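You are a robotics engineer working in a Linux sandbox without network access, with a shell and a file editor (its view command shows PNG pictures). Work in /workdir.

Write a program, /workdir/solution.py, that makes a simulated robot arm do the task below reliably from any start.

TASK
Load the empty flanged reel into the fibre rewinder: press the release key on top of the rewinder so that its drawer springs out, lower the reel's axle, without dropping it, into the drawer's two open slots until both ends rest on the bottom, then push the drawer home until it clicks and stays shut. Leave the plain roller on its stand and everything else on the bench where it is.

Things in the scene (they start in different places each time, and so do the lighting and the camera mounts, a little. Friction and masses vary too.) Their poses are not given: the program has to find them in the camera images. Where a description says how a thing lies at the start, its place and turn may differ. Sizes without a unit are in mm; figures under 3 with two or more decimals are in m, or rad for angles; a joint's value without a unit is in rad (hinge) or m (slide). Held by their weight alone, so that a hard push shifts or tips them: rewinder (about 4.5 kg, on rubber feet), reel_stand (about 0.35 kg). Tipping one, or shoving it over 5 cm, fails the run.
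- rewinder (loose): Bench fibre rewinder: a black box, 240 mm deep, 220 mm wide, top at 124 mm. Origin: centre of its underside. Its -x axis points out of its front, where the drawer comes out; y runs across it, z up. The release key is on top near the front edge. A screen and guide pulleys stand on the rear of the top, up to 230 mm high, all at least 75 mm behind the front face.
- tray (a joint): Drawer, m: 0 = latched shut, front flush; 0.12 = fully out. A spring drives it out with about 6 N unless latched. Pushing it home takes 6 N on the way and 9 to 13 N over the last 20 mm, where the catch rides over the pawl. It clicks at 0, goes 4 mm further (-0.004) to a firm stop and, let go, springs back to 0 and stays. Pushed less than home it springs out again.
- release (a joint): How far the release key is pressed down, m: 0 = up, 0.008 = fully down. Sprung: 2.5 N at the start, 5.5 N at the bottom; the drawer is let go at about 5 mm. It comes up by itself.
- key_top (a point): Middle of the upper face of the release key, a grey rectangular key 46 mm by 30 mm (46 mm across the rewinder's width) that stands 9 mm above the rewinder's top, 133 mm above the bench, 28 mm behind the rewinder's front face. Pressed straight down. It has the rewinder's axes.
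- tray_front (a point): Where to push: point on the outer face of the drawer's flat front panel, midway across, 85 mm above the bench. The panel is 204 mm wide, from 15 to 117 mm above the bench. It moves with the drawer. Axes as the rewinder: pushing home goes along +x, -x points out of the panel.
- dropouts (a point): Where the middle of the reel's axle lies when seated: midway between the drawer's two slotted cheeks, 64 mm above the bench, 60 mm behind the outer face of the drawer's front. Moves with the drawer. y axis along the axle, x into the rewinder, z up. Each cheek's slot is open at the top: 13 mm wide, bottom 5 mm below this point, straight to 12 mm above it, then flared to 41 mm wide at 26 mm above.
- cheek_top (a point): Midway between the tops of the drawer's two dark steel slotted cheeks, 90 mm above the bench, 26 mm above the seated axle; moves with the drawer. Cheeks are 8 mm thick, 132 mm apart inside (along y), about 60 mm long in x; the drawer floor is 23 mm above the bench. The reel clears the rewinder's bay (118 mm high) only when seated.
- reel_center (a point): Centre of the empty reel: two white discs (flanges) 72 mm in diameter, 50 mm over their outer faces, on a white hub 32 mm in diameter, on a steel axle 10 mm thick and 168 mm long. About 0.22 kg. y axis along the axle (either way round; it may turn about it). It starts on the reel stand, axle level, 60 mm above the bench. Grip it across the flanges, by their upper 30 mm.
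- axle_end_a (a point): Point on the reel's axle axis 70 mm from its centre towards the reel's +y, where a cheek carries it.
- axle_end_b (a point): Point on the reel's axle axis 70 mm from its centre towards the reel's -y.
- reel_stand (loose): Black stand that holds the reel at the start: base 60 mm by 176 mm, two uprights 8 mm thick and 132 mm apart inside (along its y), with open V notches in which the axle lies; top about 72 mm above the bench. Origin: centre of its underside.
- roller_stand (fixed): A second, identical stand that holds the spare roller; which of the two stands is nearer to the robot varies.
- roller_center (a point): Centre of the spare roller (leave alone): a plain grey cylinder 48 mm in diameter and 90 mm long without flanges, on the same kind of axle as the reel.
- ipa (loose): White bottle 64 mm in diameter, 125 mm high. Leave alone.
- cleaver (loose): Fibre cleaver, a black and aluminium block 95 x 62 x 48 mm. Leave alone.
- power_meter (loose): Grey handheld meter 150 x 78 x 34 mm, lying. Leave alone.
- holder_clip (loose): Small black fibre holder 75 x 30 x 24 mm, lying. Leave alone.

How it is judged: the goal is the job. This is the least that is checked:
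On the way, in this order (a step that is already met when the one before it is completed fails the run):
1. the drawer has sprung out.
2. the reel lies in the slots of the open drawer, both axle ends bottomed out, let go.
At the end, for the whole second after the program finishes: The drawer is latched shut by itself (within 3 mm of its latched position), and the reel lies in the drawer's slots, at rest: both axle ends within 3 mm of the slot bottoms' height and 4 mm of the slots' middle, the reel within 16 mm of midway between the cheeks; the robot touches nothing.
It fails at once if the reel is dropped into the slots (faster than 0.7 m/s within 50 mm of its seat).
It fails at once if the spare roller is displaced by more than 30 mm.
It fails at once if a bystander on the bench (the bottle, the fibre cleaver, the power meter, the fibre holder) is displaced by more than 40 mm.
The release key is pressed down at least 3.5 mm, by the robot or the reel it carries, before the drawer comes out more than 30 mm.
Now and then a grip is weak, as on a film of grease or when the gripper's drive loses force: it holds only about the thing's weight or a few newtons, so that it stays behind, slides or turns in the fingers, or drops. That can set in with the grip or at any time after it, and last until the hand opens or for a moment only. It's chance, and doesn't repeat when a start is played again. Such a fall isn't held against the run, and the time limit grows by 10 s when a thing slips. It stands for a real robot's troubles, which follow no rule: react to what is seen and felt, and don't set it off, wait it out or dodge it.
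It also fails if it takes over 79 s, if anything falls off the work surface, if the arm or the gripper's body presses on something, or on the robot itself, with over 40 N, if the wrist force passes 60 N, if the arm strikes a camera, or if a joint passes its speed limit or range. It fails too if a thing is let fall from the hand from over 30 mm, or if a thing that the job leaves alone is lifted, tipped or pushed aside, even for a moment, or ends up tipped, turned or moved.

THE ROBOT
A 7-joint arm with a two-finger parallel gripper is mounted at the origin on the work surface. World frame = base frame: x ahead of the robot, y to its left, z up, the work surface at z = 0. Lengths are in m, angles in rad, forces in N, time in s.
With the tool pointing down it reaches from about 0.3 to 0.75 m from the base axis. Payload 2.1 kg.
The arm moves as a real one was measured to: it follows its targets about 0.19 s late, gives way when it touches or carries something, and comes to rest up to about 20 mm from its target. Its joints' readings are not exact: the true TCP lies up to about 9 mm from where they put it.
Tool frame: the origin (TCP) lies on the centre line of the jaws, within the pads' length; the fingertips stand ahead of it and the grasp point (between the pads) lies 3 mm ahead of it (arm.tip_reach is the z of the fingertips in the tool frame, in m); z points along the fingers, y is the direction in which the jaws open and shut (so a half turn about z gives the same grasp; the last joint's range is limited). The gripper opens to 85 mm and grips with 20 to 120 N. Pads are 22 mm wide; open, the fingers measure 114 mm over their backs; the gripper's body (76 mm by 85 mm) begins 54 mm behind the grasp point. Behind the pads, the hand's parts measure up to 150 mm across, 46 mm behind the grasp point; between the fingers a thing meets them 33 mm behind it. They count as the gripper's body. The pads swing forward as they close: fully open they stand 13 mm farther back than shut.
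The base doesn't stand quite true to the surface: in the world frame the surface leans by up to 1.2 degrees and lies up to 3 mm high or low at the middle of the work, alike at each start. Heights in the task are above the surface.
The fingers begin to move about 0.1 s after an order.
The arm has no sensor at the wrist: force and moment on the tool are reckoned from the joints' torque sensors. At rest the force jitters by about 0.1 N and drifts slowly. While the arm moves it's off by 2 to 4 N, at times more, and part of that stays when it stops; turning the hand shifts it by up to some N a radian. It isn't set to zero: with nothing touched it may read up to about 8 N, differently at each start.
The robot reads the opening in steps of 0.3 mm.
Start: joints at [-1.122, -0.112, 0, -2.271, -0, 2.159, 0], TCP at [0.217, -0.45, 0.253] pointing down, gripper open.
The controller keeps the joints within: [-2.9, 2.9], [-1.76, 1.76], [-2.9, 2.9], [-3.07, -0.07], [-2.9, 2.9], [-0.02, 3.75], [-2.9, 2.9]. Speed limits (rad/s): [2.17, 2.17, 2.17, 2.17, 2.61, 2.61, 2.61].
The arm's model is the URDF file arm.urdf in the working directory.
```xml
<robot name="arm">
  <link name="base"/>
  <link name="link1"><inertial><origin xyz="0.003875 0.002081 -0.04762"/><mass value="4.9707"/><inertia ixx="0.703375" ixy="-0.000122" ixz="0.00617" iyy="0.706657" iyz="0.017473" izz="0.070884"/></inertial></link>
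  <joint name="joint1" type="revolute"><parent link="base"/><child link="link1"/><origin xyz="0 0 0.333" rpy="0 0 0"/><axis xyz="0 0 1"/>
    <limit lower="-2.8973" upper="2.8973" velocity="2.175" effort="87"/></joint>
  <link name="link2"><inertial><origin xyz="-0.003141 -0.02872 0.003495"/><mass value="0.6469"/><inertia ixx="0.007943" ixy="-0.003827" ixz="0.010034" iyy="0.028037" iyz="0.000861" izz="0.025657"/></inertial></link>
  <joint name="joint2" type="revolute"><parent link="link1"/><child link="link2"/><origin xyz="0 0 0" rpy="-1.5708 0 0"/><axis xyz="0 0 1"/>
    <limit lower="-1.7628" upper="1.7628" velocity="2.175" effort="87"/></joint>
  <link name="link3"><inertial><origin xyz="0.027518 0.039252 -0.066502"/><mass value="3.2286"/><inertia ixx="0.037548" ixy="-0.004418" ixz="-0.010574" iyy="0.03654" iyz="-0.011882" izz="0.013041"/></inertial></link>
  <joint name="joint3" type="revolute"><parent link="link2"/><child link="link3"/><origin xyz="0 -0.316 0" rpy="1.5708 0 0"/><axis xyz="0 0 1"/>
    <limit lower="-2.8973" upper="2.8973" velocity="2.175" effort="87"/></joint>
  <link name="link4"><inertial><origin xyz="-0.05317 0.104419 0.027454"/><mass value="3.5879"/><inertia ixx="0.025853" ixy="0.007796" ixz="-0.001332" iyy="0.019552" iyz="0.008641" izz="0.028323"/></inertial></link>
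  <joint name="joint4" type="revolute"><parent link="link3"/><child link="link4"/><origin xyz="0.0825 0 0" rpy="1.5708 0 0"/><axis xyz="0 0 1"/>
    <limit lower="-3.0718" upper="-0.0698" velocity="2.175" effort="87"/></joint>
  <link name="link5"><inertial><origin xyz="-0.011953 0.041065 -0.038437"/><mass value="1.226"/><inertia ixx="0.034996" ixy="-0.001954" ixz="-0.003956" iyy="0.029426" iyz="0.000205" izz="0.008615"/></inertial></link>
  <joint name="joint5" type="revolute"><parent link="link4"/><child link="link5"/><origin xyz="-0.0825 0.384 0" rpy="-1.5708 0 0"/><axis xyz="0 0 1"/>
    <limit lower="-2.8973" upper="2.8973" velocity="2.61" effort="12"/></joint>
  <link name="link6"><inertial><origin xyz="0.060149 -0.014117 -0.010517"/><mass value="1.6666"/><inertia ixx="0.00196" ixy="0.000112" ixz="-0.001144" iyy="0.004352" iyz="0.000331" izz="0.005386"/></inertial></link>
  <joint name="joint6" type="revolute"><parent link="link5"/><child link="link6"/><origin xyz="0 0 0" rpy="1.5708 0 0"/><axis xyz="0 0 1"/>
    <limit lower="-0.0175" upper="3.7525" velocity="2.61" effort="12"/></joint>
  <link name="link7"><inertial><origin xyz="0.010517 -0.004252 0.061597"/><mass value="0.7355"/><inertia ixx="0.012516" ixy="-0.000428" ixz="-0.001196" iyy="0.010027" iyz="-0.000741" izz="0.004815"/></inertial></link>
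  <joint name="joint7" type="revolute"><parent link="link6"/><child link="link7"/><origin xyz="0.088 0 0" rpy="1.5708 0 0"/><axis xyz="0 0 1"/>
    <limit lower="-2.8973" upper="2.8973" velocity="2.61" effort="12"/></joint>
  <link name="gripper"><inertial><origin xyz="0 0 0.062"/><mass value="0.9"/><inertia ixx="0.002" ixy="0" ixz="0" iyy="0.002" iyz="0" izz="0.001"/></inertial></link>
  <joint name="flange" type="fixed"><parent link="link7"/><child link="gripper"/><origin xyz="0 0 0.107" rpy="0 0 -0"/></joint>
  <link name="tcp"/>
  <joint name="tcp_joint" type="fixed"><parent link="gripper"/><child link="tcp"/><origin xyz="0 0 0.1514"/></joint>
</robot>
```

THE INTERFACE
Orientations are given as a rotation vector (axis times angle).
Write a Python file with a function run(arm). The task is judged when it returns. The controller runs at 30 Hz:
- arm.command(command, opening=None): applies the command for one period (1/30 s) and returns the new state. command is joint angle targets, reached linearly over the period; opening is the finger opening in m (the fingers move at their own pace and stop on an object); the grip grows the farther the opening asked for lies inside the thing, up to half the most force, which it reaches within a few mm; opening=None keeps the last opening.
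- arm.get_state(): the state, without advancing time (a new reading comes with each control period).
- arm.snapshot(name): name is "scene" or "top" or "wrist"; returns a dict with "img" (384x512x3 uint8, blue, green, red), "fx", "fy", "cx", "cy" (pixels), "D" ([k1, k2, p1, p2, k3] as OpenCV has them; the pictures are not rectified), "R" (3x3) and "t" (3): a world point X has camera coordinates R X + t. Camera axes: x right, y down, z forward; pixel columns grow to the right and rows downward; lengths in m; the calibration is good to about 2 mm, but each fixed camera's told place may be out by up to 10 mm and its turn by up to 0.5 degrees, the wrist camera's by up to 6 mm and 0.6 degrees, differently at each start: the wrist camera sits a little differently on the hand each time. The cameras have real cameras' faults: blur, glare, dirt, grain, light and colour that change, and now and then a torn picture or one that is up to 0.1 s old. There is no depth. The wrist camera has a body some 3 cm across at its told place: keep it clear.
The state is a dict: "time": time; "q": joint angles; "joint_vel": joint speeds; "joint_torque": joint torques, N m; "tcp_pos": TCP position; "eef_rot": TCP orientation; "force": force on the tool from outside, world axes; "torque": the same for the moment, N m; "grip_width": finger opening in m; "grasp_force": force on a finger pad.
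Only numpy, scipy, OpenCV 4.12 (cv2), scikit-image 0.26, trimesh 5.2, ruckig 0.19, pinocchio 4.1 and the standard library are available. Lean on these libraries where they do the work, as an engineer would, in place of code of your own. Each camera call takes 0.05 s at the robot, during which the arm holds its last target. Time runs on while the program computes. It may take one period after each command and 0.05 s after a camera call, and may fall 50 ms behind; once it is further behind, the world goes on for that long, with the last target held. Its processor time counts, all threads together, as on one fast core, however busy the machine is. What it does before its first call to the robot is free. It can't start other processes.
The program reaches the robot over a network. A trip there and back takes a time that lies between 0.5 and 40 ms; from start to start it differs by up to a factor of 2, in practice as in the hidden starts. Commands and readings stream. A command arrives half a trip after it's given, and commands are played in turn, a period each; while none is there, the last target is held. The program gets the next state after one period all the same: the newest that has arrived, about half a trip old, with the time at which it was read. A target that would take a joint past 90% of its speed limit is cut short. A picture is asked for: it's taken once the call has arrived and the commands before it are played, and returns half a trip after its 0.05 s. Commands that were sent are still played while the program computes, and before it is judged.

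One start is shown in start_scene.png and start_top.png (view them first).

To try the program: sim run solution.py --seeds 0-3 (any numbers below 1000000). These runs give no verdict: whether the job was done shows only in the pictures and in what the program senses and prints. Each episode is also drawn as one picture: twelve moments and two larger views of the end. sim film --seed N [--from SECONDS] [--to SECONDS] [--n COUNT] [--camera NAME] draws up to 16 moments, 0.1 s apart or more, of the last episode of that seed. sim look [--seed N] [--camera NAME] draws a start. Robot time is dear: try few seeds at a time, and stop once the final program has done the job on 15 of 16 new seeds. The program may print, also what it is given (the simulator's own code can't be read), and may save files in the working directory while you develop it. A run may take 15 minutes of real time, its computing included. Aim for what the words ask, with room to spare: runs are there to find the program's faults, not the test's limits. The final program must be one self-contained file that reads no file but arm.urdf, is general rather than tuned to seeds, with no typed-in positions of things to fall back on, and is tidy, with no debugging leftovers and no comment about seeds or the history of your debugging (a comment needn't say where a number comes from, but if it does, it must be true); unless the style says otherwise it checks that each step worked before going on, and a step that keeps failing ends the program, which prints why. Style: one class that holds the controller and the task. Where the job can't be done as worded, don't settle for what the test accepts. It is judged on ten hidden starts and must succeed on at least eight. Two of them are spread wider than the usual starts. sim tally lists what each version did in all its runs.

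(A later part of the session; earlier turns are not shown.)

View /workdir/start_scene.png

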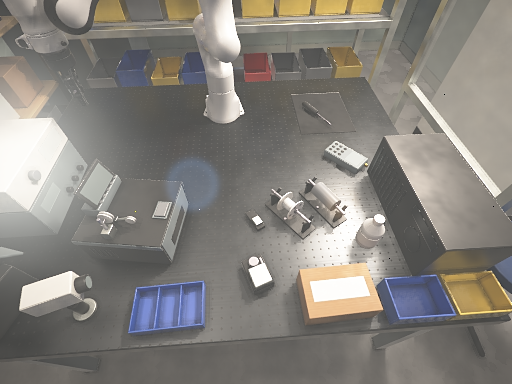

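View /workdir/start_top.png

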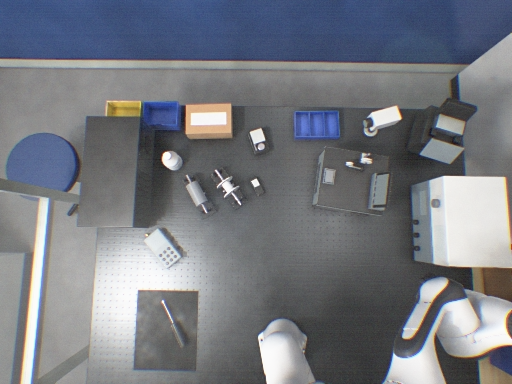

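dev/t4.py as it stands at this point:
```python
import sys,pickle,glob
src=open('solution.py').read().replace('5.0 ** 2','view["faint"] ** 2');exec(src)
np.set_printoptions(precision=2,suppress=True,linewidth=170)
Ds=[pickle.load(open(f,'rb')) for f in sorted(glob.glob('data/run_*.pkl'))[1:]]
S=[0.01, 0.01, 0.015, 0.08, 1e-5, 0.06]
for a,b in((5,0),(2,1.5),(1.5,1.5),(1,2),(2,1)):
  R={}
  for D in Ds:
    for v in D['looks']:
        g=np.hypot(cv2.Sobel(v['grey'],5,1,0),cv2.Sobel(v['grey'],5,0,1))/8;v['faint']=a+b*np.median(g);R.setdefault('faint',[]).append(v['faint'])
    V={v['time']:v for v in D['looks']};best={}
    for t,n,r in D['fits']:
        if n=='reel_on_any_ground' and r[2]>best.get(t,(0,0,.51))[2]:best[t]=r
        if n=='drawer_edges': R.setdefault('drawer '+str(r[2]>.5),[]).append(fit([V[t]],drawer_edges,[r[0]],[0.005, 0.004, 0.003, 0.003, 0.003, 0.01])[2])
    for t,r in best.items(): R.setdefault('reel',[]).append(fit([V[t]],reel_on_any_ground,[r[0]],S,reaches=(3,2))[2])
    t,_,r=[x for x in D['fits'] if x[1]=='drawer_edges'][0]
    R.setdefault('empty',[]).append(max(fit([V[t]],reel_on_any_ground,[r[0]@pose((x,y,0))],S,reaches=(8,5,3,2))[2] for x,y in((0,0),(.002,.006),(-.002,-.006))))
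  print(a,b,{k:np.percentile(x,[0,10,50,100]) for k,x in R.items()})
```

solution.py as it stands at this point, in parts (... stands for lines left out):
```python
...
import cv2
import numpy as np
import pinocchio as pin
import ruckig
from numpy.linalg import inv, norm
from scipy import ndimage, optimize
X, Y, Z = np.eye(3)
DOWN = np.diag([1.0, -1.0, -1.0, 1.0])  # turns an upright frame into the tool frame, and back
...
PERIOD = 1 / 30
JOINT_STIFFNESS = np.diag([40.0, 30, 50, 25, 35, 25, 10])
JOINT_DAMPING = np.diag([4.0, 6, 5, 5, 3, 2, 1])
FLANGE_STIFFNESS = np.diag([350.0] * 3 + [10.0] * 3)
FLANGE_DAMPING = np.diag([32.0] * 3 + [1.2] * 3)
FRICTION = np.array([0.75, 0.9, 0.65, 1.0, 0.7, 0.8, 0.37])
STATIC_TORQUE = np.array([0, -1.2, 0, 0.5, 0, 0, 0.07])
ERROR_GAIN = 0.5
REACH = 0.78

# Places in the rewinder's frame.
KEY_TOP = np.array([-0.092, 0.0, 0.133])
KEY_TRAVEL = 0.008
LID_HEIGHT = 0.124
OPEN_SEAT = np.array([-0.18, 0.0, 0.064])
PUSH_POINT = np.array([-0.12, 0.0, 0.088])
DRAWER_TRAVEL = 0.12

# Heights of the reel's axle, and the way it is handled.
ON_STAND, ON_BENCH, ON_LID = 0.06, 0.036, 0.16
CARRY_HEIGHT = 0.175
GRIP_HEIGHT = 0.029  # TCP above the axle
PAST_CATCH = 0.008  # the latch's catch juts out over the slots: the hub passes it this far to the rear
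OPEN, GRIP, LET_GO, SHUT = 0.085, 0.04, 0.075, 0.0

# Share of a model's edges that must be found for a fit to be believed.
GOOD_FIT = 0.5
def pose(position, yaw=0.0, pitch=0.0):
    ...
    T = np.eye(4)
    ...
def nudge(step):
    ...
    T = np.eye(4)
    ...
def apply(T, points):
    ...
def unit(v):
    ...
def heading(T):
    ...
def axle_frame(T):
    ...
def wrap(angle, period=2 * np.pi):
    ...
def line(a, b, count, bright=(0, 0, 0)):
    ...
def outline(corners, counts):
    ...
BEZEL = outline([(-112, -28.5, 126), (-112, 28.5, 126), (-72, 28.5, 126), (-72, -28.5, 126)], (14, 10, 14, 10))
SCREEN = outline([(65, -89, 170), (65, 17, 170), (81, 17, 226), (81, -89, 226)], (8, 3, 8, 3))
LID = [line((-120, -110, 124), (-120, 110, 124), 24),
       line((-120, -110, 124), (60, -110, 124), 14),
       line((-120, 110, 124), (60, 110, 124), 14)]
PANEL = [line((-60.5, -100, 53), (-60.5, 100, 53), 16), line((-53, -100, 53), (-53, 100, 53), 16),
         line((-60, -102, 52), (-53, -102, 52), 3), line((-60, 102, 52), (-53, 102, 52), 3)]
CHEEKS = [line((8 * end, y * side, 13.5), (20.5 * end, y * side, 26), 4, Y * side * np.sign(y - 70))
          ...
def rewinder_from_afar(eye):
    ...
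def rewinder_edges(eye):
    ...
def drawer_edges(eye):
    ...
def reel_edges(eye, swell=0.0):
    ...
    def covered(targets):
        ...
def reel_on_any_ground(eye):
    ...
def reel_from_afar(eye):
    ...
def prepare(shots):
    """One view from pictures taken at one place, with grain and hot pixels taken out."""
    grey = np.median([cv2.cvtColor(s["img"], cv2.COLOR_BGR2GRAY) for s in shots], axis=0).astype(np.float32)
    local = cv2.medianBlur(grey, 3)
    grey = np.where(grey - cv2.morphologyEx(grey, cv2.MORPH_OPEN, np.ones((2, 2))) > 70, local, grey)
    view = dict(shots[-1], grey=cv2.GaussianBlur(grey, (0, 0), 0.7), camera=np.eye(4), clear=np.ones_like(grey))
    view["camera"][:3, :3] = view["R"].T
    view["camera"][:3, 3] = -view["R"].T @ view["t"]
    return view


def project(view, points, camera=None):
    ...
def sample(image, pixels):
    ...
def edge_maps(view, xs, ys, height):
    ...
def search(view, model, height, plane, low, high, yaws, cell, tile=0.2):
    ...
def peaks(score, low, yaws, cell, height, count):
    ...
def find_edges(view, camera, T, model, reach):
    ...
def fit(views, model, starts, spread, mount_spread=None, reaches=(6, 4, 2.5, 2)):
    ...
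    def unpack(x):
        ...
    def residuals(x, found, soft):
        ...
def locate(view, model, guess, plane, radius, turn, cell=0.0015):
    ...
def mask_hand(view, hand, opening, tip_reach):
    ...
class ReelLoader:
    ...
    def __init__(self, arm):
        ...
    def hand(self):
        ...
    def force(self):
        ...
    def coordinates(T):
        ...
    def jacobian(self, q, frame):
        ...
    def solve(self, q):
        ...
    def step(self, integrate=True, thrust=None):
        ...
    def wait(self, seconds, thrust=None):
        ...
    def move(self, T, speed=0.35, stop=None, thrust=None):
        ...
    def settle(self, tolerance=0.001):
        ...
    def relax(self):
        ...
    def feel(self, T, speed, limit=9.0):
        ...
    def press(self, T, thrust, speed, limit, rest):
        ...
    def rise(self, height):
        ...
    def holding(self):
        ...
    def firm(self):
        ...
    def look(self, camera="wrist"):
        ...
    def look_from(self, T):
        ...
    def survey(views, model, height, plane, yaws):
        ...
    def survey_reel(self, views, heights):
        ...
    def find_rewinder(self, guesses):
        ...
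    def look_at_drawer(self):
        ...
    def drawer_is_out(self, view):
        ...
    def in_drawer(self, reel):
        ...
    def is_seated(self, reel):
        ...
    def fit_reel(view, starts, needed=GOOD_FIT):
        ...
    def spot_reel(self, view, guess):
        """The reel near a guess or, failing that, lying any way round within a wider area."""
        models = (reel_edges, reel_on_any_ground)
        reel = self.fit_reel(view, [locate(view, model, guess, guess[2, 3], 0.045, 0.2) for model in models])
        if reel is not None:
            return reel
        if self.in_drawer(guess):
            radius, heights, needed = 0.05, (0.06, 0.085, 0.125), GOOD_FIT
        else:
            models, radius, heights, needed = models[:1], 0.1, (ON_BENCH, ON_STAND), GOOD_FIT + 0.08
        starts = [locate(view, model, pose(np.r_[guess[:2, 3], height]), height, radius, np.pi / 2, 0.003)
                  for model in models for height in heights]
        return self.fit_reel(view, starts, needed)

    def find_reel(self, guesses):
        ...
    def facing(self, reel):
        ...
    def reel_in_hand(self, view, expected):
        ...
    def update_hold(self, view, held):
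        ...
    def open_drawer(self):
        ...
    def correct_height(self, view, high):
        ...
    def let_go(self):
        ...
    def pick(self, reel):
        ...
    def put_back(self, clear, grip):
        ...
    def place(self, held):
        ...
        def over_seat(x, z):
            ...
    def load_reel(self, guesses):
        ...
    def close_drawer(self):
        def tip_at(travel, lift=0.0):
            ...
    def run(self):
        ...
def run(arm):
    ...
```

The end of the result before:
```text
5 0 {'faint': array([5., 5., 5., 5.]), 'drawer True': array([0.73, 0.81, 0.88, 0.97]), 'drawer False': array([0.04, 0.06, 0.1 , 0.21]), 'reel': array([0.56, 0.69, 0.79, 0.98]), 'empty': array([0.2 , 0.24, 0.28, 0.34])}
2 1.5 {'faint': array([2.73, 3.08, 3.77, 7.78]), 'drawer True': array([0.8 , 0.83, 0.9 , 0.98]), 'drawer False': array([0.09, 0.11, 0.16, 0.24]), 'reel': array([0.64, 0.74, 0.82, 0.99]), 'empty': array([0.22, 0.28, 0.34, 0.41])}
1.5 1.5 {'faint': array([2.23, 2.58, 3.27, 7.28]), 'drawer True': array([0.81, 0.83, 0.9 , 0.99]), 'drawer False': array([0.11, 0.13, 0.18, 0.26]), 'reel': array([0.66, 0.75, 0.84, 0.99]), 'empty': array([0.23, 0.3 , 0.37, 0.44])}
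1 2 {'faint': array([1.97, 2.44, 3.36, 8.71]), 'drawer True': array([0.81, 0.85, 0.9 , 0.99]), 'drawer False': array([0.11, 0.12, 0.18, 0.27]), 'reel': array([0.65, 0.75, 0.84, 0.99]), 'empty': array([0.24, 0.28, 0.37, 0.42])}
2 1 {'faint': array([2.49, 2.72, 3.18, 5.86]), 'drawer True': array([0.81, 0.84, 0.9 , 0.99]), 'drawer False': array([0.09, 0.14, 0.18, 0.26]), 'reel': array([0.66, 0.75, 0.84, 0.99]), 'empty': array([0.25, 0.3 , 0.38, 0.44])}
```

```bash
cd /workdir; python3 - <<'E'
s=open('solution.py').read()
def rep(a,b):
    global s
    assert s.count(a)==1,a; s=s.replace(a,b)
rep('5.0 ** 2','view["faint"] ** 2')
rep('''    view["camera"][:3, :3] = view["R"].T
''','''    slope = np.hypot(cv2.Sobel(view["grey"], cv2.CV_32F, 1, 0), cv2.Sobel(view["grey"], cv2.CV_32F, 0, 1)) / 8
    view["faint"] = 2 + 1.5 * np.median(slope)  # an edge with this slope counts half
    view["camera"][:3, :3] = view["R"].T
''')
rep('GOOD_FIT + 0.08','GOOD_FIT + 0.1')
open('solution.py','w').write(s)
E
sed -n '/^# -* controller and task/,$p' solution.py; awk 'length>120' solution.py
```

```text
# ---------------------------------------------------------------- controller and task

class ReelLoader:
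    """The arm's controller and the task. Hand poses are upright frames: the tool frame times DOWN."""

    def __init__(self, arm):
        self.arm = arm
        self.model = pin.buildModelFromUrdf("arm.urdf")
        self.data = self.model.createData()
        self.tcp, self.flange = (self.model.getFrameId(name) for name in ("tcp", "gripper"))
        self.state = arm.get_state()
        self.plan = [np.array(self.state["q"])] * 6
        self.goal = self.coordinates(self.hand())
        self.forces = [np.array(self.state["force"])]
        self.effort, self.rub = STATIC_TORQUE.copy(), np.zeros(7)
        self.opening = OPEN
        self.mount = np.eye(4)
        self.rewinder = self.seat = None

    # ------------------------------------------------------------ motion

    def hand(self):
        return nudge(np.r_[self.state["tcp_pos"], self.state["eef_rot"]]) @ DOWN

    def force(self):
        return np.mean(self.forces, axis=0)

    @staticmethod
    def coordinates(T):
        """Position, roll, pitch and yaw, with the yaw that is within the last joint's range."""
        goal = np.r_[T[:3, 3], pin.rpy.matrixToRpy(T[:3, :3])]
        bearing = np.arctan2(goal[1], goal[0])
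        goal[5] = bearing + np.clip(wrap(goal[5] - bearing), -2.75, 2.75)
        return goal

    def jacobian(self, q, frame):
        return pin.computeFrameJacobian(self.model, self.data, q, frame, pin.LOCAL_WORLD_ALIGNED)

    def solve(self, q):
        """Joint angles near q that reach the goal; the third joint stays still."""
        q, free = q.copy(), [0, 1, 3, 4, 5, 6]
        turn = pin.rpy.rpyToMatrix(self.goal[3:]) @ DOWN[:3, :3]
        for _ in range(3):
            pin.framesForwardKinematics(self.model, self.data, q)
            now = self.data.oMf[self.tcp]
            miss = np.r_[self.goal[:3] - now.translation, pin.log3(turn @ now.rotation.T)]
            J = self.jacobian(q, self.tcp)[:, free]
            q[free] += np.linalg.solve(J.T @ J + 1e-4 * np.eye(6), J.T @ miss)
        return np.clip(q, self.model.lowerPositionLimit + 0.08, self.model.upperPositionLimit - 0.08)

    def step(self, integrate=True, thrust=None):
        """One period towards the goal, making up for the arm's lag, friction and sag.

        thrust is the direction in which the hand presses on something, if it does.
        """
        plan = self.plan = self.plan[1:] + [self.solve(self.plan[-1])]
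        q = plan[-1]
        speed = (q - plan[-2]) / PERIOD
        accel = np.clip((q - 2 * plan[-2] + plan[-3]) / PERIOD ** 2, -3, 3)
        error = (plan[0] + plan[1]) / 2 - self.state["q"]  # against the plan as it was one dead time ago
        J = self.jacobian(q, self.flange)
        stiffness = JOINT_STIFFNESS + J.T @ FLANGE_STIFFNESS @ J
        damping = JOINT_DAMPING + J.T @ FLANGE_DAMPING @ J
        self.rub = np.clip(self.rub + (q - plan[-2]) / 0.0005, -1, 1)
        if integrate and thrust is None:
            rate = 1.4 * stiffness @ np.clip(error, -0.01, 0.01) + 0.45 * FRICTION * np.clip(error / 0.007, -1, 1)
            self.effort += PERIOD * rate / (1 + (np.abs(speed).max() / 0.3) ** 2)
        torque = (self.effort + 0.78 * FRICTION * self.rub + damping @ speed
                  + pin.crba(self.model, self.data, q) @ accel)
        if thrust is not None:
            # Being held back along the thrust must not make the arm's spring push sideways.
            J = self.jacobian(q, self.tcp)
            lever = J[:3].T @ thrust
            advance = np.zeros(7)
            advance[[0, 1, 3, 4, 5, 6]] = np.linalg.solve(np.delete(J, 2, axis=1), np.r_[thrust, 0, 0, 0])
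            spring = (1 + ERROR_GAIN) * stiffness @ advance
            torque += (lever @ error) * (lever * (advance @ spring) - spring)
        self.state = self.arm.command(q + ERROR_GAIN * error + np.linalg.solve(stiffness, torque), self.opening)
        self.forces = self.forces[-3:] + [np.array(self.state["force"])]

    def wait(self, seconds, thrust=None):
        for _ in range(round(seconds / PERIOD)):
            self.step(False, thrust)

    def move(self, T, speed=0.35, stop=None, thrust=None):
        """Move in a straight line. Returns True if stop() ended the move early."""
        goal = self.coordinates(T)
        if norm(goal[:2]) > REACH + 0.01:
            raise RuntimeError("the place to go to is out of reach")
        planner, request, result = ruckig.Ruckig(6, PERIOD), ruckig.InputParameter(6), ruckig.OutputParameter(6)
        request.current_position, request.target_position = self.goal, goal
        request.max_velocity = [speed] * 3 + [0.6, 0.6, 1.25]
        request.max_acceleration = [0.7] * 3 + [1.5, 1.5, 3.0]
        request.max_jerk = [3.0] * 3 + [8.0, 8.0, 12.0]
        request.synchronization = ruckig.Synchronization.Phase
        status, stopped, crashed = ruckig.Result.Working, False, False
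        while status == ruckig.Result.Working:
            status = planner.update(request, result)
            result.pass_to_input(request)
            self.goal = np.array(result.new_position)
            self.step(thrust=thrust)
            crashed = crashed or norm(self.force()) > 35
            if not stopped and (crashed or stop and stop()):
                stopped = True
                request.control_interface = ruckig.ControlInterface.Velocity
                request.synchronization = ruckig.Synchronization.No
                request.max_acceleration, request.max_jerk = [1.5] * 3 + [6.0] * 3, [100.0] * 6
        if crashed:
            self.relax()
            raise RuntimeError("the arm ran into something")
        return stopped

    def settle(self, tolerance=0.001):
        for tick in range(36):
            self.step()
            if (tick >= 5 and norm(self.state["tcp_pos"] - self.goal[:3]) < tolerance
                    and np.abs(self.state["joint_vel"]).max() < 0.015):
                break

    def relax(self):
        """Stop pressing: bring the goal back to where the hand is."""
        for position in np.linspace(self.goal[:3], self.state["tcp_pos"], 7)[1:]:
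            self.goal[:3] = position
            self.step(False)
        self.wait(0.15)

    def feel(self, T, speed, limit=9.0):
        """Move where nothing should be touched. Returns False on a contact or if a carried reel is lost."""
        rest, carrying = self.force(), self.holding()
        if self.move(T, speed, lambda: norm(self.force() - rest) > limit or carrying and not self.holding()):
            self.relax()
            return False
        return True

    def press(self, T, thrust, speed, limit, rest):
        """Move towards T until the force against the thrust is limit above the reading at rest."""
        return self.move(T, speed, lambda: (rest - self.force()) @ thrust > limit, thrust)

    def rise(self, height):
        if self.goal[2] < height:
            self.move(pose(np.r_[self.goal[:2], height], self.goal[5]))

    def holding(self):
        return self.opening == GRIP and 0.046 < self.state["grip_width"] < 0.054

    def firm(self):
        return self.holding() and self.state["grasp_force"] > 20

    # ------------------------------------------------------------ looking

    def look(self, camera="wrist"):
        if camera == "wrist":
            self.wait(0.2)
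        view = prepare([self.arm.snapshot(camera) for _ in range(3)])
        if camera == "wrist":
            view["camera"] = view["camera"] @ self.mount
            mask_hand(view, self.hand() @ DOWN, self.state["grip_width"], self.arm.tip_reach)
        return view

    def look_from(self, T):
        """A wrist view from a hand pose, or from as near to it as the arm reaches."""
        T = T.copy()
        T[:2, 3] *= min(1, (REACH - 0.02) / norm(T[:2, 3]))
        self.move(T)
        self.settle(0.005)
        return self.look()

    @staticmethod
    def survey(views, model, height, plane, yaws):
        """Likely (score, pose) of a thing within reach, from the top and scene views, best first."""
        low, high, cell = np.array([0.2, -0.55]), np.array([0.82, 0.55]), 0.0035
        top, scene = (search(view, model, height, plane, low, high, yaws, cell) for view in views)
        # The two cameras' calibrations may disagree by some 2 cm.
        score = top + 0.5 * ndimage.maximum_filter(scene, (3, 13, 13), mode=("wrap", "nearest", "nearest"))
        return peaks(score, low, yaws, cell, height, 3)

    def survey_reel(self, views, heights):
        found = [match for height in heights
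                 for match in self.survey(views, reel_from_afar, height, height, np.arange(24) * np.pi / 24)]
        guesses = []
        for _, T in sorted(found, key=lambda match: -match[0]):
            if all(norm(T[:2, 3] - other[:2, 3]) > 0.04 for other in guesses):
                guesses.append(T)
        return guesses[:3]

    def find_rewinder(self, guesses):
        """Fit the rewinder in two wrist views a quarter turn apart, which also calibrates the camera's mount."""
        spread = [0.02, 0.02, 0.01, 0.012, 0.012, 0.05]
        for _, guess in guesses:
            key = apply(guess, KEY_TOP)
            quarter = np.copysign(np.pi / 2, wrap(np.arctan2(key[1], key[0]) - heading(guess)))
            views, poses = [], []
            for turn in (quarter, 0):
                view = self.look_from(pose(apply(guess, KEY_TOP + 0.15 * Z), heading(guess) + turn) @ pose(0.02 * X))
                start = locate(view, rewinder_edges, pose(guess[:3, 3], heading(guess)), LID_HEIGHT, 0.045, 0.16)
                guess, _, quality = fit([view], rewinder_edges, [start], spread)
                if quality < GOOD_FIT - 0.1:
                    break
                views.append(view)
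                poses.append(guess)
            else:
                poses[-1] = pose(guess[:3, 3], heading(guess))
                rewinder, mount, quality = fit(views, rewinder_edges, poses, spread, [0.004] * 3 + [0.006] * 3)
                if quality > GOOD_FIT:
                    self.rewinder, self.mount = rewinder, mount
                    self.seat = rewinder @ pose(OPEN_SEAT)
                    return
        raise RuntimeError("the rewinder was not found")

    def look_at_drawer(self):
        return self.look_from(self.seat @ pose((0.025, 0, 0.165)))

    def drawer_is_out(self, view):
        """Whether the view shows the drawer fully out; if so, the seat's pose is brought up to date."""
        seat, _, quality = fit([view], drawer_edges, [self.seat], [0.005, 0.004, 0.003, 0.003, 0.003, 0.01])
        if quality > GOOD_FIT:
            self.seat = seat
        return quality > GOOD_FIT

    def in_drawer(self, reel):
        x, y, _ = apply(inv(self.seat), reel[:3, 3])
        return abs(x) < 0.06 and abs(y) < 0.09

    def is_seated(self, reel):
        x, y, z = apply(inv(self.seat) @ reel, [0.07 * Y, -0.07 * Y]).T
        return np.abs(x).max() < 0.005 and abs(y.mean()) < 0.012 and np.abs(z).max() < 0.007

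    @staticmethod
    def fit_reel(view, starts, needed=GOOD_FIT):
        """The reel's pose from whichever start fits best, or None."""
        spread = [0.01, 0.01, 0.015, 0.08, 1e-5, 0.06]
        fits = [fit([view], reel_on_any_ground, [start], spread, reaches=(8, 5, 3, 2)) for start in starts]
        reel, _, quality = max(fits, key=lambda result: result[2])
        return axle_frame(reel) if quality > needed else None

    def spot_reel(self, view, guess):
        """The reel near a guess or, failing that, lying any way round within a wider area."""
        models = (reel_edges, reel_on_any_ground)
        reel = self.fit_reel(view, [locate(view, model, guess, guess[2, 3], 0.045, 0.2) for model in models])
        if reel is not None:
            return reel
        if self.in_drawer(guess):
            radius, heights, needed = 0.05, (0.06, 0.085, 0.125), GOOD_FIT
        else:
            models, radius, heights, needed = models[:1], 0.1, (ON_BENCH, ON_STAND), GOOD_FIT + 0.1
        starts = [locate(view, model, pose(np.r_[guess[:2, 3], height]), height, radius, np.pi / 2, 0.003)
                  for model in models for height in heights]
        return self.fit_reel(view, starts, needed)

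    def find_reel(self, guesses):
        """Look for the reel at each guess in turn, and then with the fixed cameras."""
        for surveyed in (False, True):
            if surveyed:
                self.rise(0.3)
                self.move(pose((0.28, -0.18, 0.32), -0.6))  # out of the cameras' way
                views = [self.look("top"), self.look("scene")]
                guesses = self.survey_reel(views, (ON_BENCH, ON_STAND, ON_LID)) + [self.seat]
            for guess in guesses:
                if self.in_drawer(guess):
                    guess = self.seat
                    view = self.look_at_drawer()
                    self.drawer_is_out(view)
                else:
                    guess = pose(guess[:3, 3], heading(self.facing(guess)))
                    view = self.look_from(guess @ pose((0.025, 0, 0.2 if surveyed else 0.15)))
                reel = self.spot_reel(view, guess)
                if reel is not None:
                    return reel
        raise RuntimeError("the reel was not found")

    def facing(self, reel):
        """The reel's frame, turned end for end if that suits the wrist and the way to the drawer better."""
        bearing = np.arctan2(reel[1, 3], reel[0, 3])
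        wanted = bearing + np.clip(wrap(heading(self.seat) - bearing), -0.9, 0.9)
        return axle_frame(reel if np.cos(heading(reel) - wanted) > 0 else reel @ pose(0, np.pi))

    def reel_in_hand(self, view, expected):
        """The reel's pose in the hand as the view shows it, or None. It may have slid down."""
        reel = self.fit_reel(view, [self.hand() @ expected @ pose(-slide * Z) for slide in (0, 0.007, 0.014)])
        return None if reel is None else axle_frame(inv(self.hand()) @ reel)

    def update_hold(self, view, held):
        seen = self.reel_in_hand(view, held)
        return held if seen is None else seen

    # ------------------------------------------------------------ the steps

    def open_drawer(self):
        for attempt in range(3):
            self.opening = SHUT
            touch = self.rewinder @ pose(KEY_TOP + self.arm.tip_reach * Z)
            self.move(touch @ pose(0.012 * Z), 0.25)
            self.settle()
            down = -touch[:3, 2]
            bottomed = self.press(touch @ pose(-0.045 * Z), down, 0.025, 10 + 3 * attempt, self.force())
            self.wait(0.35, down)
            high = apply(inv(touch), self.state["tcp_pos"])[2] + KEY_TRAVEL
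            self.move(touch @ pose(0.07 * Z))
            self.opening = OPEN
            view = self.look_at_drawer()
            if self.drawer_is_out(view):
                if bottomed and abs(high) < 0.009:
                    self.correct_height(view, high)
                return
            self.rewinder = fit([view], rewinder_edges, [self.rewinder], [0.005] * 3 + [0.003, 0.003, 0.01])[0]
            self.seat = self.rewinder @ pose(OPEN_SEAT)
        raise RuntimeError("the drawer did not spring out")

    def correct_height(self, view, high):
        """Things lie higher to the touch than they looked: so does the wrist camera on the hand."""
        self.mount = self.mount @ pose(high * view["camera"][2, :3])
        self.rewinder, self.seat = pose(high * Z) @ self.rewinder, pose(high * Z) @ self.seat

    def let_go(self):
        self.relax()
        self.opening = LET_GO
        self.wait(0.45)

    def pick(self, reel):
        """Grip the reel and lift it to the carrying height. Returns its pose in the hand, or None."""
        reel = self.facing(reel)
        closer = self.fit_reel(self.look_from(reel @ pose(0.08 * Z)), [reel])
        if closer is None or norm(closer[:3, 3] - reel[:3, 3]) > 0.012:
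            print("The reel is not where it was seen.")
            return None
        grip, held = closer @ pose(GRIP_HEIGHT * Z), pose(-GRIP_HEIGHT * Z)
        if not self.feel(grip, 0.1):
            print("Something is in the way of the fingers.")
            return None
        self.settle(0.0015)
        self.opening = GRIP
        self.wait(0.6)
        if not self.firm():
            print("The grip is weak or has missed.")
            self.let_go()
            return None

        clear = pose(0.02 * Z) @ grip
        if self.in_drawer(closer):
            x, _, z = apply(inv(self.seat), clear[:3, 3])
            above = apply(self.seat, (max(x, PAST_CATCH), 0, z))
            self.feel(pose(0.012 * Z) @ grip, 0.1, 14)
            clear = pose(above, heading(grip))
        high = pose(np.r_[clear[:2, 3], max(clear[2, 3], CARRY_HEIGHT + GRIP_HEIGHT)], heading(grip))
        for waypoint in (clear, high):
            lifted = self.holding() and self.feel(waypoint, 0.25, 14)
            self.settle(0.004)
            held = self.reel_in_hand(self.look(), held) if lifted and self.firm() else None
            if held is None or norm(held[:3, 3] + GRIP_HEIGHT * Z) > 0.007 or not self.firm():
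                print("The reel slips in the fingers or is caught.")
                self.put_back(clear, grip)
                return None
        return held

    def put_back(self, clear, grip):
        """Set the reel down where it was gripped, if it is still in the hand, and open the fingers."""
        if self.holding() and (self.goal[2] < clear[2, 3] + 0.005 or self.feel(clear, 0.15)):
            self.press(grip, -Z, 0.05, 5, self.force())
        self.let_go()

    def place(self, held):
        """Carry the reel to the drawer and lower it until the axle bottoms out, or until the reel is lost."""
        def over_seat(x, z):
            return self.seat @ pose((x, 0, z)) @ inv(held)

        height = self.goal[2] - GRIP_HEIGHT - self.seat[2, 3]
        for attempt in range(3):
            self.move(over_seat(PAST_CATCH, height), 0.25, lambda: not self.holding())
            self.settle(0.002)
            if not self.holding():
                break
            view = self.look()
            held = self.update_hold(view, held)
            if not self.drawer_is_out(view):
                print("The drawer is hard to see; going by where it was.")
            past_catch = self.feel(over_seat(PAST_CATCH, 0.038), 0.1)
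            if past_catch:
                self.settle()
                held = self.update_hold(self.look(), held)
                rest, down = self.force(), -self.seat[:3, 2]
                if self.holding() and self.feel(over_seat(0, 0.022), 0.05):
                    self.settle()
                    self.press(over_seat(0, -0.025), down, 0.025, 6 + 2 * attempt, rest)
                    self.wait(0.25, down)
            if not self.holding():
                break
            gap = apply(inv(self.seat) @ self.hand(), held[:3, 3])[2]
            if gap < 0.003:
                return
            print(f"The axle stopped {1000 * gap:.0f} mm short of the bottom.")
            if past_catch and gap < 0.035:
                self.move(over_seat(0, max(gap, 0.022)), 0.08)
                self.move(over_seat(PAST_CATCH, 0.038), 0.08)
        else:
            raise RuntimeError("the axle does not go down into the slots")
        print("The reel slipped out of the fingers.")

    def load_reel(self, guesses):
        reel = self.find_reel(guesses)
        for _ in range(5):
            held = self.pick(reel)
            if held is not None:
                self.place(held)
                self.let_go()
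                reel = pose(np.r_[self.goal[:2], ON_BENCH], self.goal[5])
            self.opening = OPEN
            self.rise(CARRY_HEIGHT + 0.01)
            reel = self.find_reel([reel])
            if self.is_seated(reel):
                return
        raise RuntimeError("the reel could not be seated in the slots")

    def close_drawer(self):
        def tip_at(travel, lift=0.0):
            """The hand, leaning back, with the fingertips' leading edge on the drawer at this travel."""
            edge = self.rewinder @ pose(PUSH_POINT + (-travel, 0, lift), 0, -0.35)
            return edge @ pose((-0.011, 0, self.arm.tip_reach))

        self.rewinder = self.seat @ pose(-OPEN_SEAT)
        inward, clear = self.rewinder[:3, 0], DRAWER_TRAVEL + 0.018
        self.opening = SHUT
        for attempt in range(3):
            self.move(tip_at(clear, 0.065))
            if not self.feel(tip_at(clear), 0.15):
                print("Something is in the way in front of the drawer.")
                continue
            self.settle(0.002)
            rest, limit = self.force(), 17 + 3 * attempt
            if not self.press(tip_at(0.0), inward, 0.06, limit + 3, rest):
                self.press(tip_at(-0.05), inward, 0.025, limit, rest)
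            self.wait(0.3, inward)
            travel = (tip_at(0.0)[:3, 3] - self.state["tcp_pos"]) @ inward
            self.move(tip_at(0.035), 0.08, thrust=inward)
            self.wait(0.3, inward)
            latched = travel < 0.003 and self.state["grasp_force"] < 1
            if not latched:
                self.move(tip_at(clear), 0.08, thrust=inward)
            self.move(tip_at(0.035 if latched else clear, 0.065))
            if not self.drawer_is_out(self.look_at_drawer()) and travel < 0.003:
                return
            print(f"The drawer did not latch; it was pushed to {1000 * travel:.0f} mm.")
        raise RuntimeError("the drawer does not latch")

    def run(self):
        views = [self.look("top"), self.look("scene")]
        rewinders = self.survey(views, rewinder_from_afar, 0.0, LID_HEIGHT, np.arange(72) * np.pi / 36)
        reels = self.survey_reel(views, [ON_STAND])
        self.rise(0.3)
        self.find_rewinder(rewinders)
        self.open_drawer()
        self.load_reel(reels)
        self.close_drawer()


def run(arm):
    try:
        ReelLoader(arm).run()
        print("The reel is loaded and the drawer is latched.")
    except RuntimeError as reason:
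        print(f"Stopped: {reason}.")
```

```bash
cd /workdir; python3 - <<'E'
s=open('solution.py').read()
def rep(a,b):
    global s
    assert s.count(a)==1,a; s=s.replace(a,b)
rep('abs(high) < 0.009','abs(high) < 0.013')
rep('touch @ pose(0.012 * Z), 0.25','touch @ pose(0.015 * Z), 0.25')
rep('CARRY_HEIGHT = 0.175','CARRY_HEIGHT = 0.18')
rep('if gap < 0.003:','if gap < 0.003 + 0.002 * attempt:')
rep('0.2 if surveyed','0.22 if surveyed')
rep('for _, guess in guesses:\n            key','for _, guess in guesses + guesses[:1]:\n            key')
rep('ERROR_GAIN = 0.5\n','ERROR_GAIN = 0.5\nFREE_JOINTS = [0, 1, 3, 4, 5, 6]  # the third joint stays still\n')
rep('''"""Joint angles near q that reach the goal; the third joint stays still."""
        q, free = q.copy(), [0, 1, 3, 4, 5, 6]
''','''"""Joint angles near q that reach the goal."""
        q = q.copy()
''')
rep('[:, free]','[:, FREE_JOINTS]');rep('q[free]','q[FREE_JOINTS]')
rep('advance[[0, 1, 3, 4, 5, 6]] = np.linalg.solve(np.delete(J, 2, axis=1),','advance[FREE_JOINTS] = np.linalg.solve(J[:, FREE_JOINTS],')
rep('''    def open_drawer(self):
''','''    def open_drawer(self):
        """Press the key to its bottom with the shut fingers, and see that the drawer has come out."""
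''')
rep('''    def load_reel(self, guesses):
''','''    def load_reel(self, guesses):
        """Pick and place until the reel is seen lying in the slots, finding it anew after a slip."""
''')
rep('''    def close_drawer(self):
''','''    def close_drawer(self):
        """Push the drawer to its firm stop, back off, and feel and see that it stays in."""
''')
rep('''    def settle(self, tolerance=0.001):
''','''    def settle(self, tolerance=0.001):
        """Give the hand up to 1.2 s to come to rest at the goal."""
''')
open('solution.py','w').write(s)
exec(s)
r=ReelLoader.__new__(ReelLoader);rg=np.random.default_rng(0);r.forces=[np.zeros(3)];n=[0];G=[]
def st(**k): n[0]+=1;G.append(r.goal);assert n[0]<3000
r.step=st;bad=0;worst=0
for i in range(20000):
    r.goal=np.r_[rg.uniform(.4,.6),rg.uniform(-.3,.3),rg.uniform(.1,.3),rg.normal(0,.02,2),rg.uniform(-1.8,.5)]
    g=r.goal+rg.normal(size=6)*10.**rg.uniform(-12,-1.3,6)*(rg.random(6)<.8);T=np.eye(4);T[:3,3]=g[:3];T[:3,:3]=pin.rpy.rpyToMatrix(g[3:])
    n[0]=0;G.clear();k=rg.integers(1,60)
    try:
        if not r.move(T,rg.choice([.025,.1,.35]),lambda:n[0]>k): worst=max(worst,abs(r.goal-g).max())
    except Exception as e:
        if 'reach' not in str(e): bad+=1;print(repr(e)[:100])
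print('planner errors',bad,worst)
E
sim run solution.py --seeds 1000-1007
```

```text
planner errors 0 1.1102230246251565e-15
seed 1000: ran (53.54 s, 2.49 s of it while the program computed)
  peaks (forces smoothed over 0.04 s; joint_speed as a share of its limit): {'wrist_N': 20.28, 'joint_speed': 0.47}
  printed:
    The reel slips in the fingers or is caught.
    The reel is loaded and the drawer is latched.
seed 1001: ran (45.48 s, 2.58 s of it while the program computed)
  peaks (forces smoothed over 0.04 s; joint_speed as a share of its limit): {'wrist_N': 22.87, 'joint_speed': 0.5}
  printed:
    The reel is loaded and the drawer is latched.
seed 1002: ran (47.74 s, 2.56 s of it while the program computed)
  peaks (forces smoothed over 0.04 s; joint_speed as a share of its limit): {'wrist_N': 19.47, 'joint_speed': 0.48}
  printed:
    The reel is loaded and the drawer is latched.
seed 1003: ran (46.28 s, 2.44 s of it while the program computed)
  peaks (forces smoothed over 0.04 s; joint_speed as a share of its limit): {'wrist_N': 16.93, 'joint_speed': 0.47}
  printed:
    The reel is loaded and the drawer is latched.
seed 1004: ran (46.57 s, 2.47 s of it while the program computed)
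  peaks (forces smoothed over 0.04 s; joint_speed as a share of its limit): {'wrist_N': 20.27, 'joint_speed': 0.48}
  printed:
    The reel is loaded and the drawer is latched.
seed 1005: ran (46.08 s, 2.5 s of it while the program computed)
  peaks (forces smoothed over 0.04 s; joint_speed as a share of its limit): {'wrist_N': 18.17, 'joint_speed': 0.48}
  printed:
    The reel is loaded and the drawer is latched.
seed 1006: ran (45.68 s, 2.07 s of it while the program computed)
  peaks (forces smoothed over 0.04 s; joint_speed as a share of its limit): {'wrist_N': 18.04, 'joint_speed': 0.47}
  printed:
    The reel is loaded and the drawer is latched.
seed 1007: ran (45.1 s, 2.04 s of it while the program computed)
  peaks (forces smoothed over 0.04 s; joint_speed as a share of its limit): {'wrist_N': 18.35, 'joint_speed': 0.48}
  printed:
    The reel is loaded and the drawer is latched.
seed 1000 drawn, picture: /workdir/pics/film_22_1000.png
seed 1001 drawn, picture: /workdir/pics/film_22_1001.png
seed 1002 drawn, picture: /workdir/pics/film_22_1002.png
seed 1003 drawn, picture: /workdir/pics/film_22_1003.png
seed 1004 drawn, picture: /workdir/pics/film_22_1004.png
seed 1005 drawn, picture: /workdir/pics/film_22_1005.png
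seed 1006 drawn, picture: /workdir/pics/film_22_1006.png
seed 1007 drawn, picture: /workdir/pics/film_22_1007.png
8 run
```

```bash
cd /workdir; sim run solution.py --seeds 1008-1015 | grep -v drawn; sim tally | tail -3
```

```bash
cd /workdir; sim film --seed 1000 --from 19 --to 42 --n 16 --camera wrist
```

```text
seed 1008: ran (44.86 s, 2.16 s of it while the program computed)
  peaks (forces smoothed over 0.04 s; joint_speed as a share of its limit): {'wrist_N': 21.15, 'joint_speed': 0.56}
  printed:
    The reel is loaded and the drawer is latched.
seed 1009: ran (45.15 s, 2.21 s of it while the program computed)
  peaks (forces smoothed over 0.04 s; joint_speed as a share of its limit): {'wrist_N': 19.94, 'joint_speed': 0.48}
  printed:
    The reel is loaded and the drawer is latched.
seed 1010: ran (46.85 s, 2.11 s of it while the program computed)
  peaks (forces smoothed over 0.04 s; joint_speed as a share of its limit): {'wrist_N': 21.7, 'joint_speed': 0.5}
  printed:
    The reel is loaded and the drawer is latched.
seed 1011: ran (45.72 s, 2.12 s of it while the program computed)
  peaks (forces smoothed over 0.04 s; joint_speed as a share of its limit): {'wrist_N': 18.43, 'joint_speed': 0.47}
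  printed:
    The reel is loaded and the drawer is latched.
seed 1012: ran (43.94 s, 2.2 s of it while the program computed)
  peaks (forces smoothed over 0.04 s; joint_speed as a share of its limit): {'wrist_N': 18.03, 'joint_speed': 0.54}
  printed:
    The reel is loaded and the drawer is latched.
seed 1013: ran (45.94 s, 2.18 s of it while the program computed)
  peaks (forces smoothed over 0.04 s; joint_speed as a share of its limit): {'wrist_N': 20.15, 'joint_speed': 0.47}
  printed:
    The reel is loaded and the drawer is latched.
seed 1014: ran (46.69 s, 2.11 s of it while the program computed)
  peaks (forces smoothed over 0.04 s; joint_speed as a share of its limit): {'wrist_N': 22.18, 'joint_speed': 0.6}
  printed:
    The reel is loaded and the drawer is latched.
seed 1015: ran (45.35 s, 2.22 s of it while the program computed)
  peaks (forces smoothed over 0.04 s; joint_speed as a share of its limit): {'wrist_N': 20.6, 'joint_speed': 0.48}
  printed:
    The reel is loaded and the drawer is latched.
8 run
version 9, dev/try.py: 1 runs, on seeds 18; peak wrist force 17 N, highest fall 78 mm, largest shift of a thing to be left alone 0 mm
version 10, dev/try.py: 1 runs, on seeds 24; peak wrist force 20 N, highest fall 98 mm, largest shift of a thing to be left alone 0 mm
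version 11, solution.py as it stands: 16 runs, on seeds 1000-1015; peak wrist force 23 N, highest fall 0 mm, largest shift of a thing to be left alone 1 mm
```

```text
picture: /workdir/pics/part_2_1000.png
```

```bash
cd /workdir; python3 - <<'E'
import subprocess,cv2,numpy as np,glob
T=[53.54,45.48,47.74,46.28,46.57,46.08,45.68,45.1,44.86,45.15,46.85,45.72,43.94,45.94,46.69,45.35];I=[]
for s,t in zip(range(1000,1016),T):
    o=subprocess.run(f'sim film --seed {s} --from {t-12.4:.1f} --to {t-12.2:.1f} --n 2 --camera wrist',shell=True,capture_output=True,text=True).stdout
    a=cv2.imread(o.split()[-1]);b=cv2.imread(glob.glob(f'pics/film_*_{s}.png')[-1])[675:,:600]
    if s==1000:print(a.shape)
    w=int(a.shape[0]*4/3);a=cv2.resize(a[:,:w],(400,300),interpolation=cv2.INTER_CUBIC);b=cv2.resize(b[120:400],(400,170));cv2.putText(b,str(s),(5,20),0,.6,(0,255,255));I.append(np.vstack([a[:220],b]))
cv2.imwrite('m.png',np.vstack([np.hstack(I[i:i+4]) for i in range(0,16,4)]))
E
```

View /workdir/m.png

View /workdir/pics/part_2_1000.png

```text
(450, 1200, 3)
```

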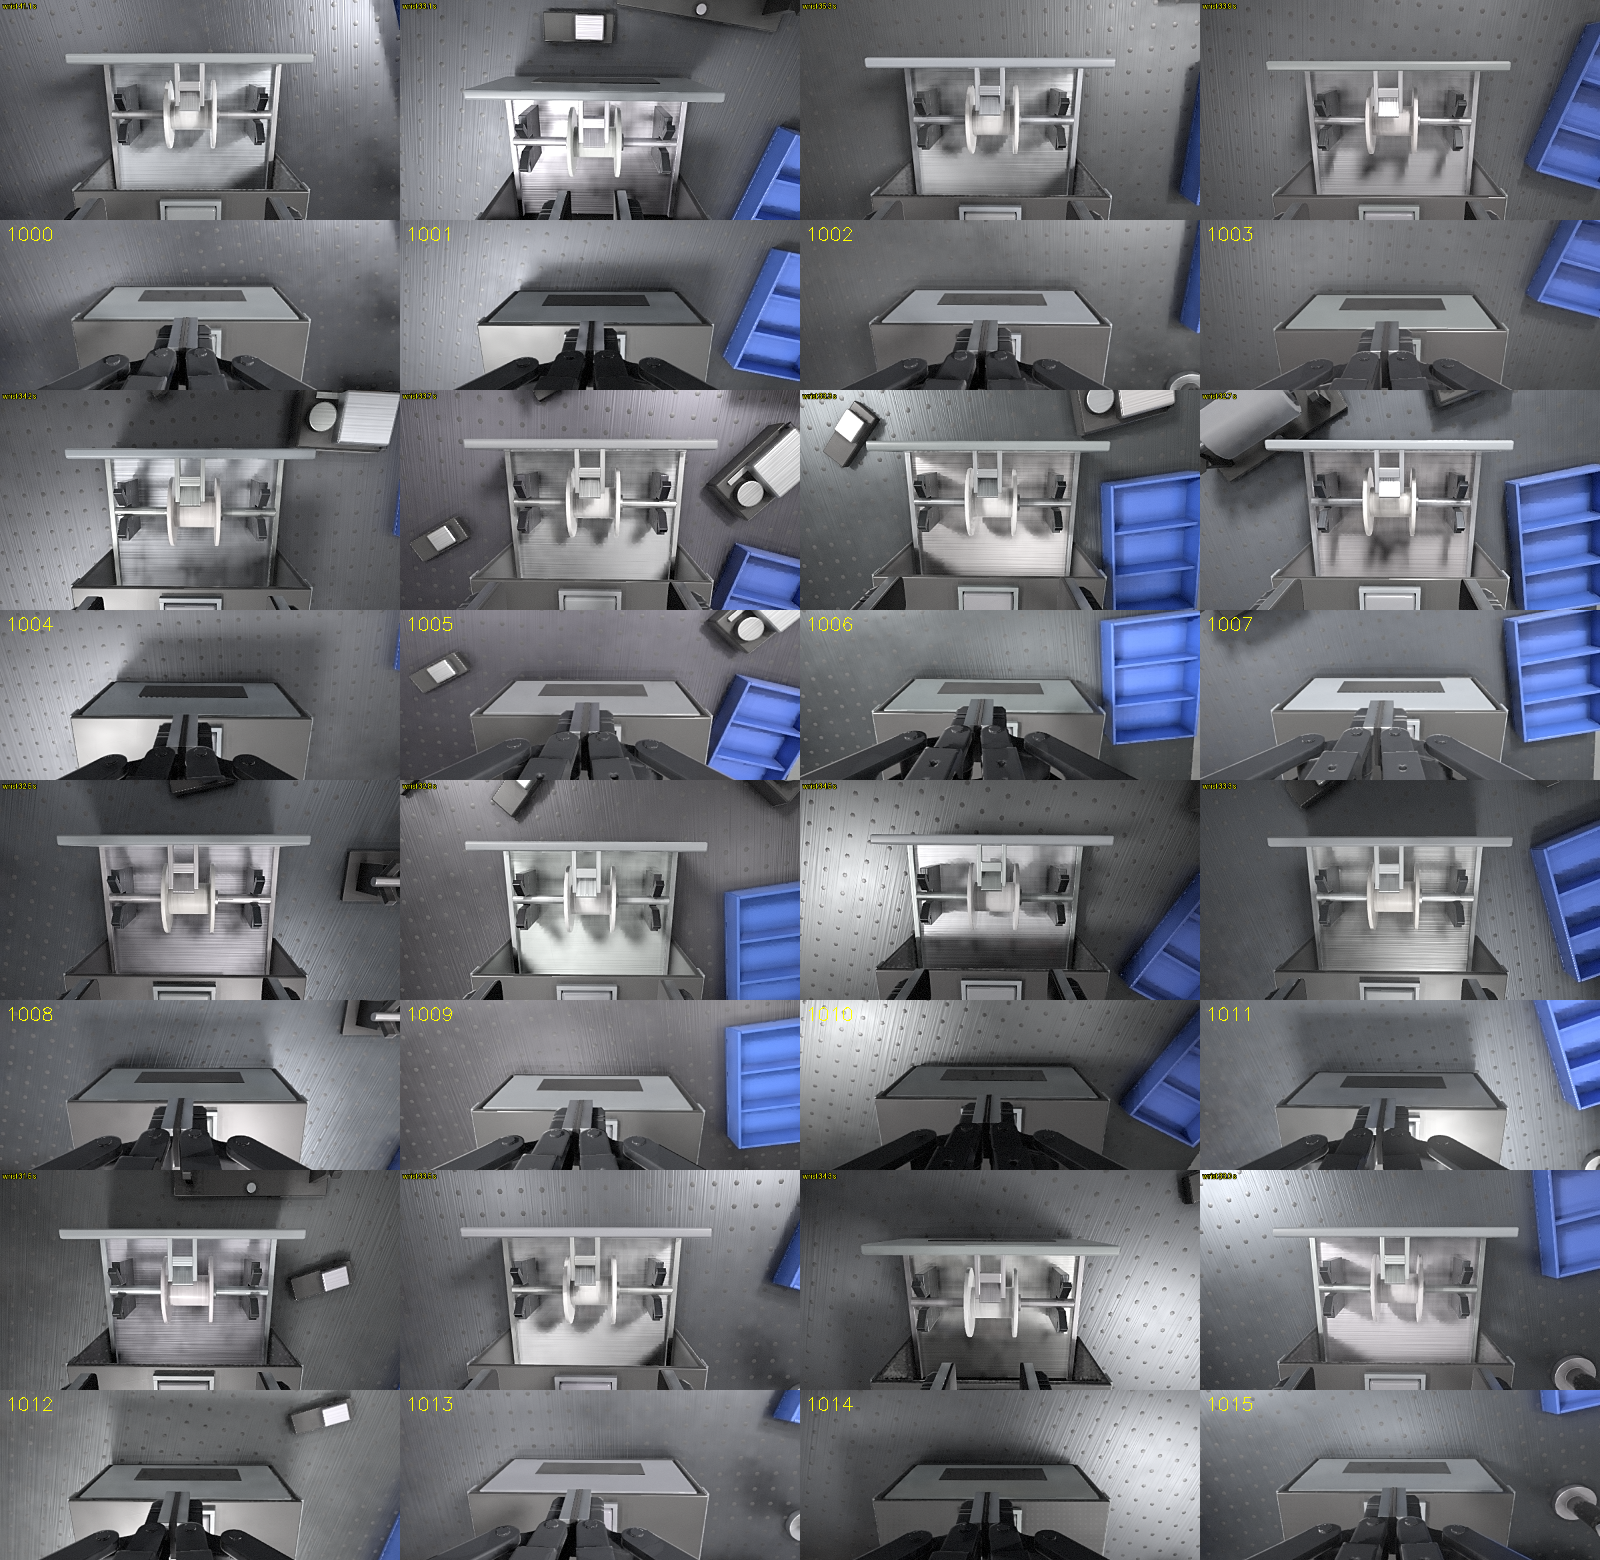

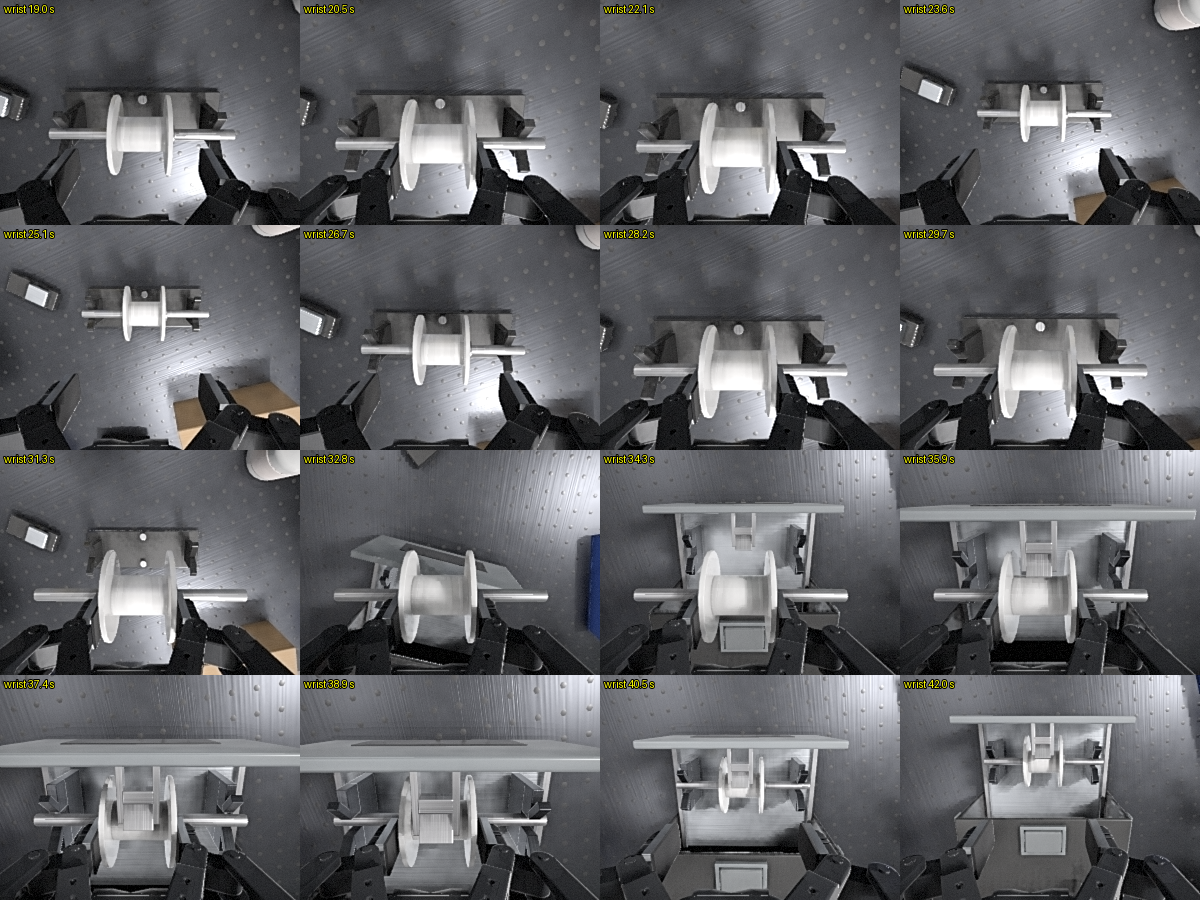

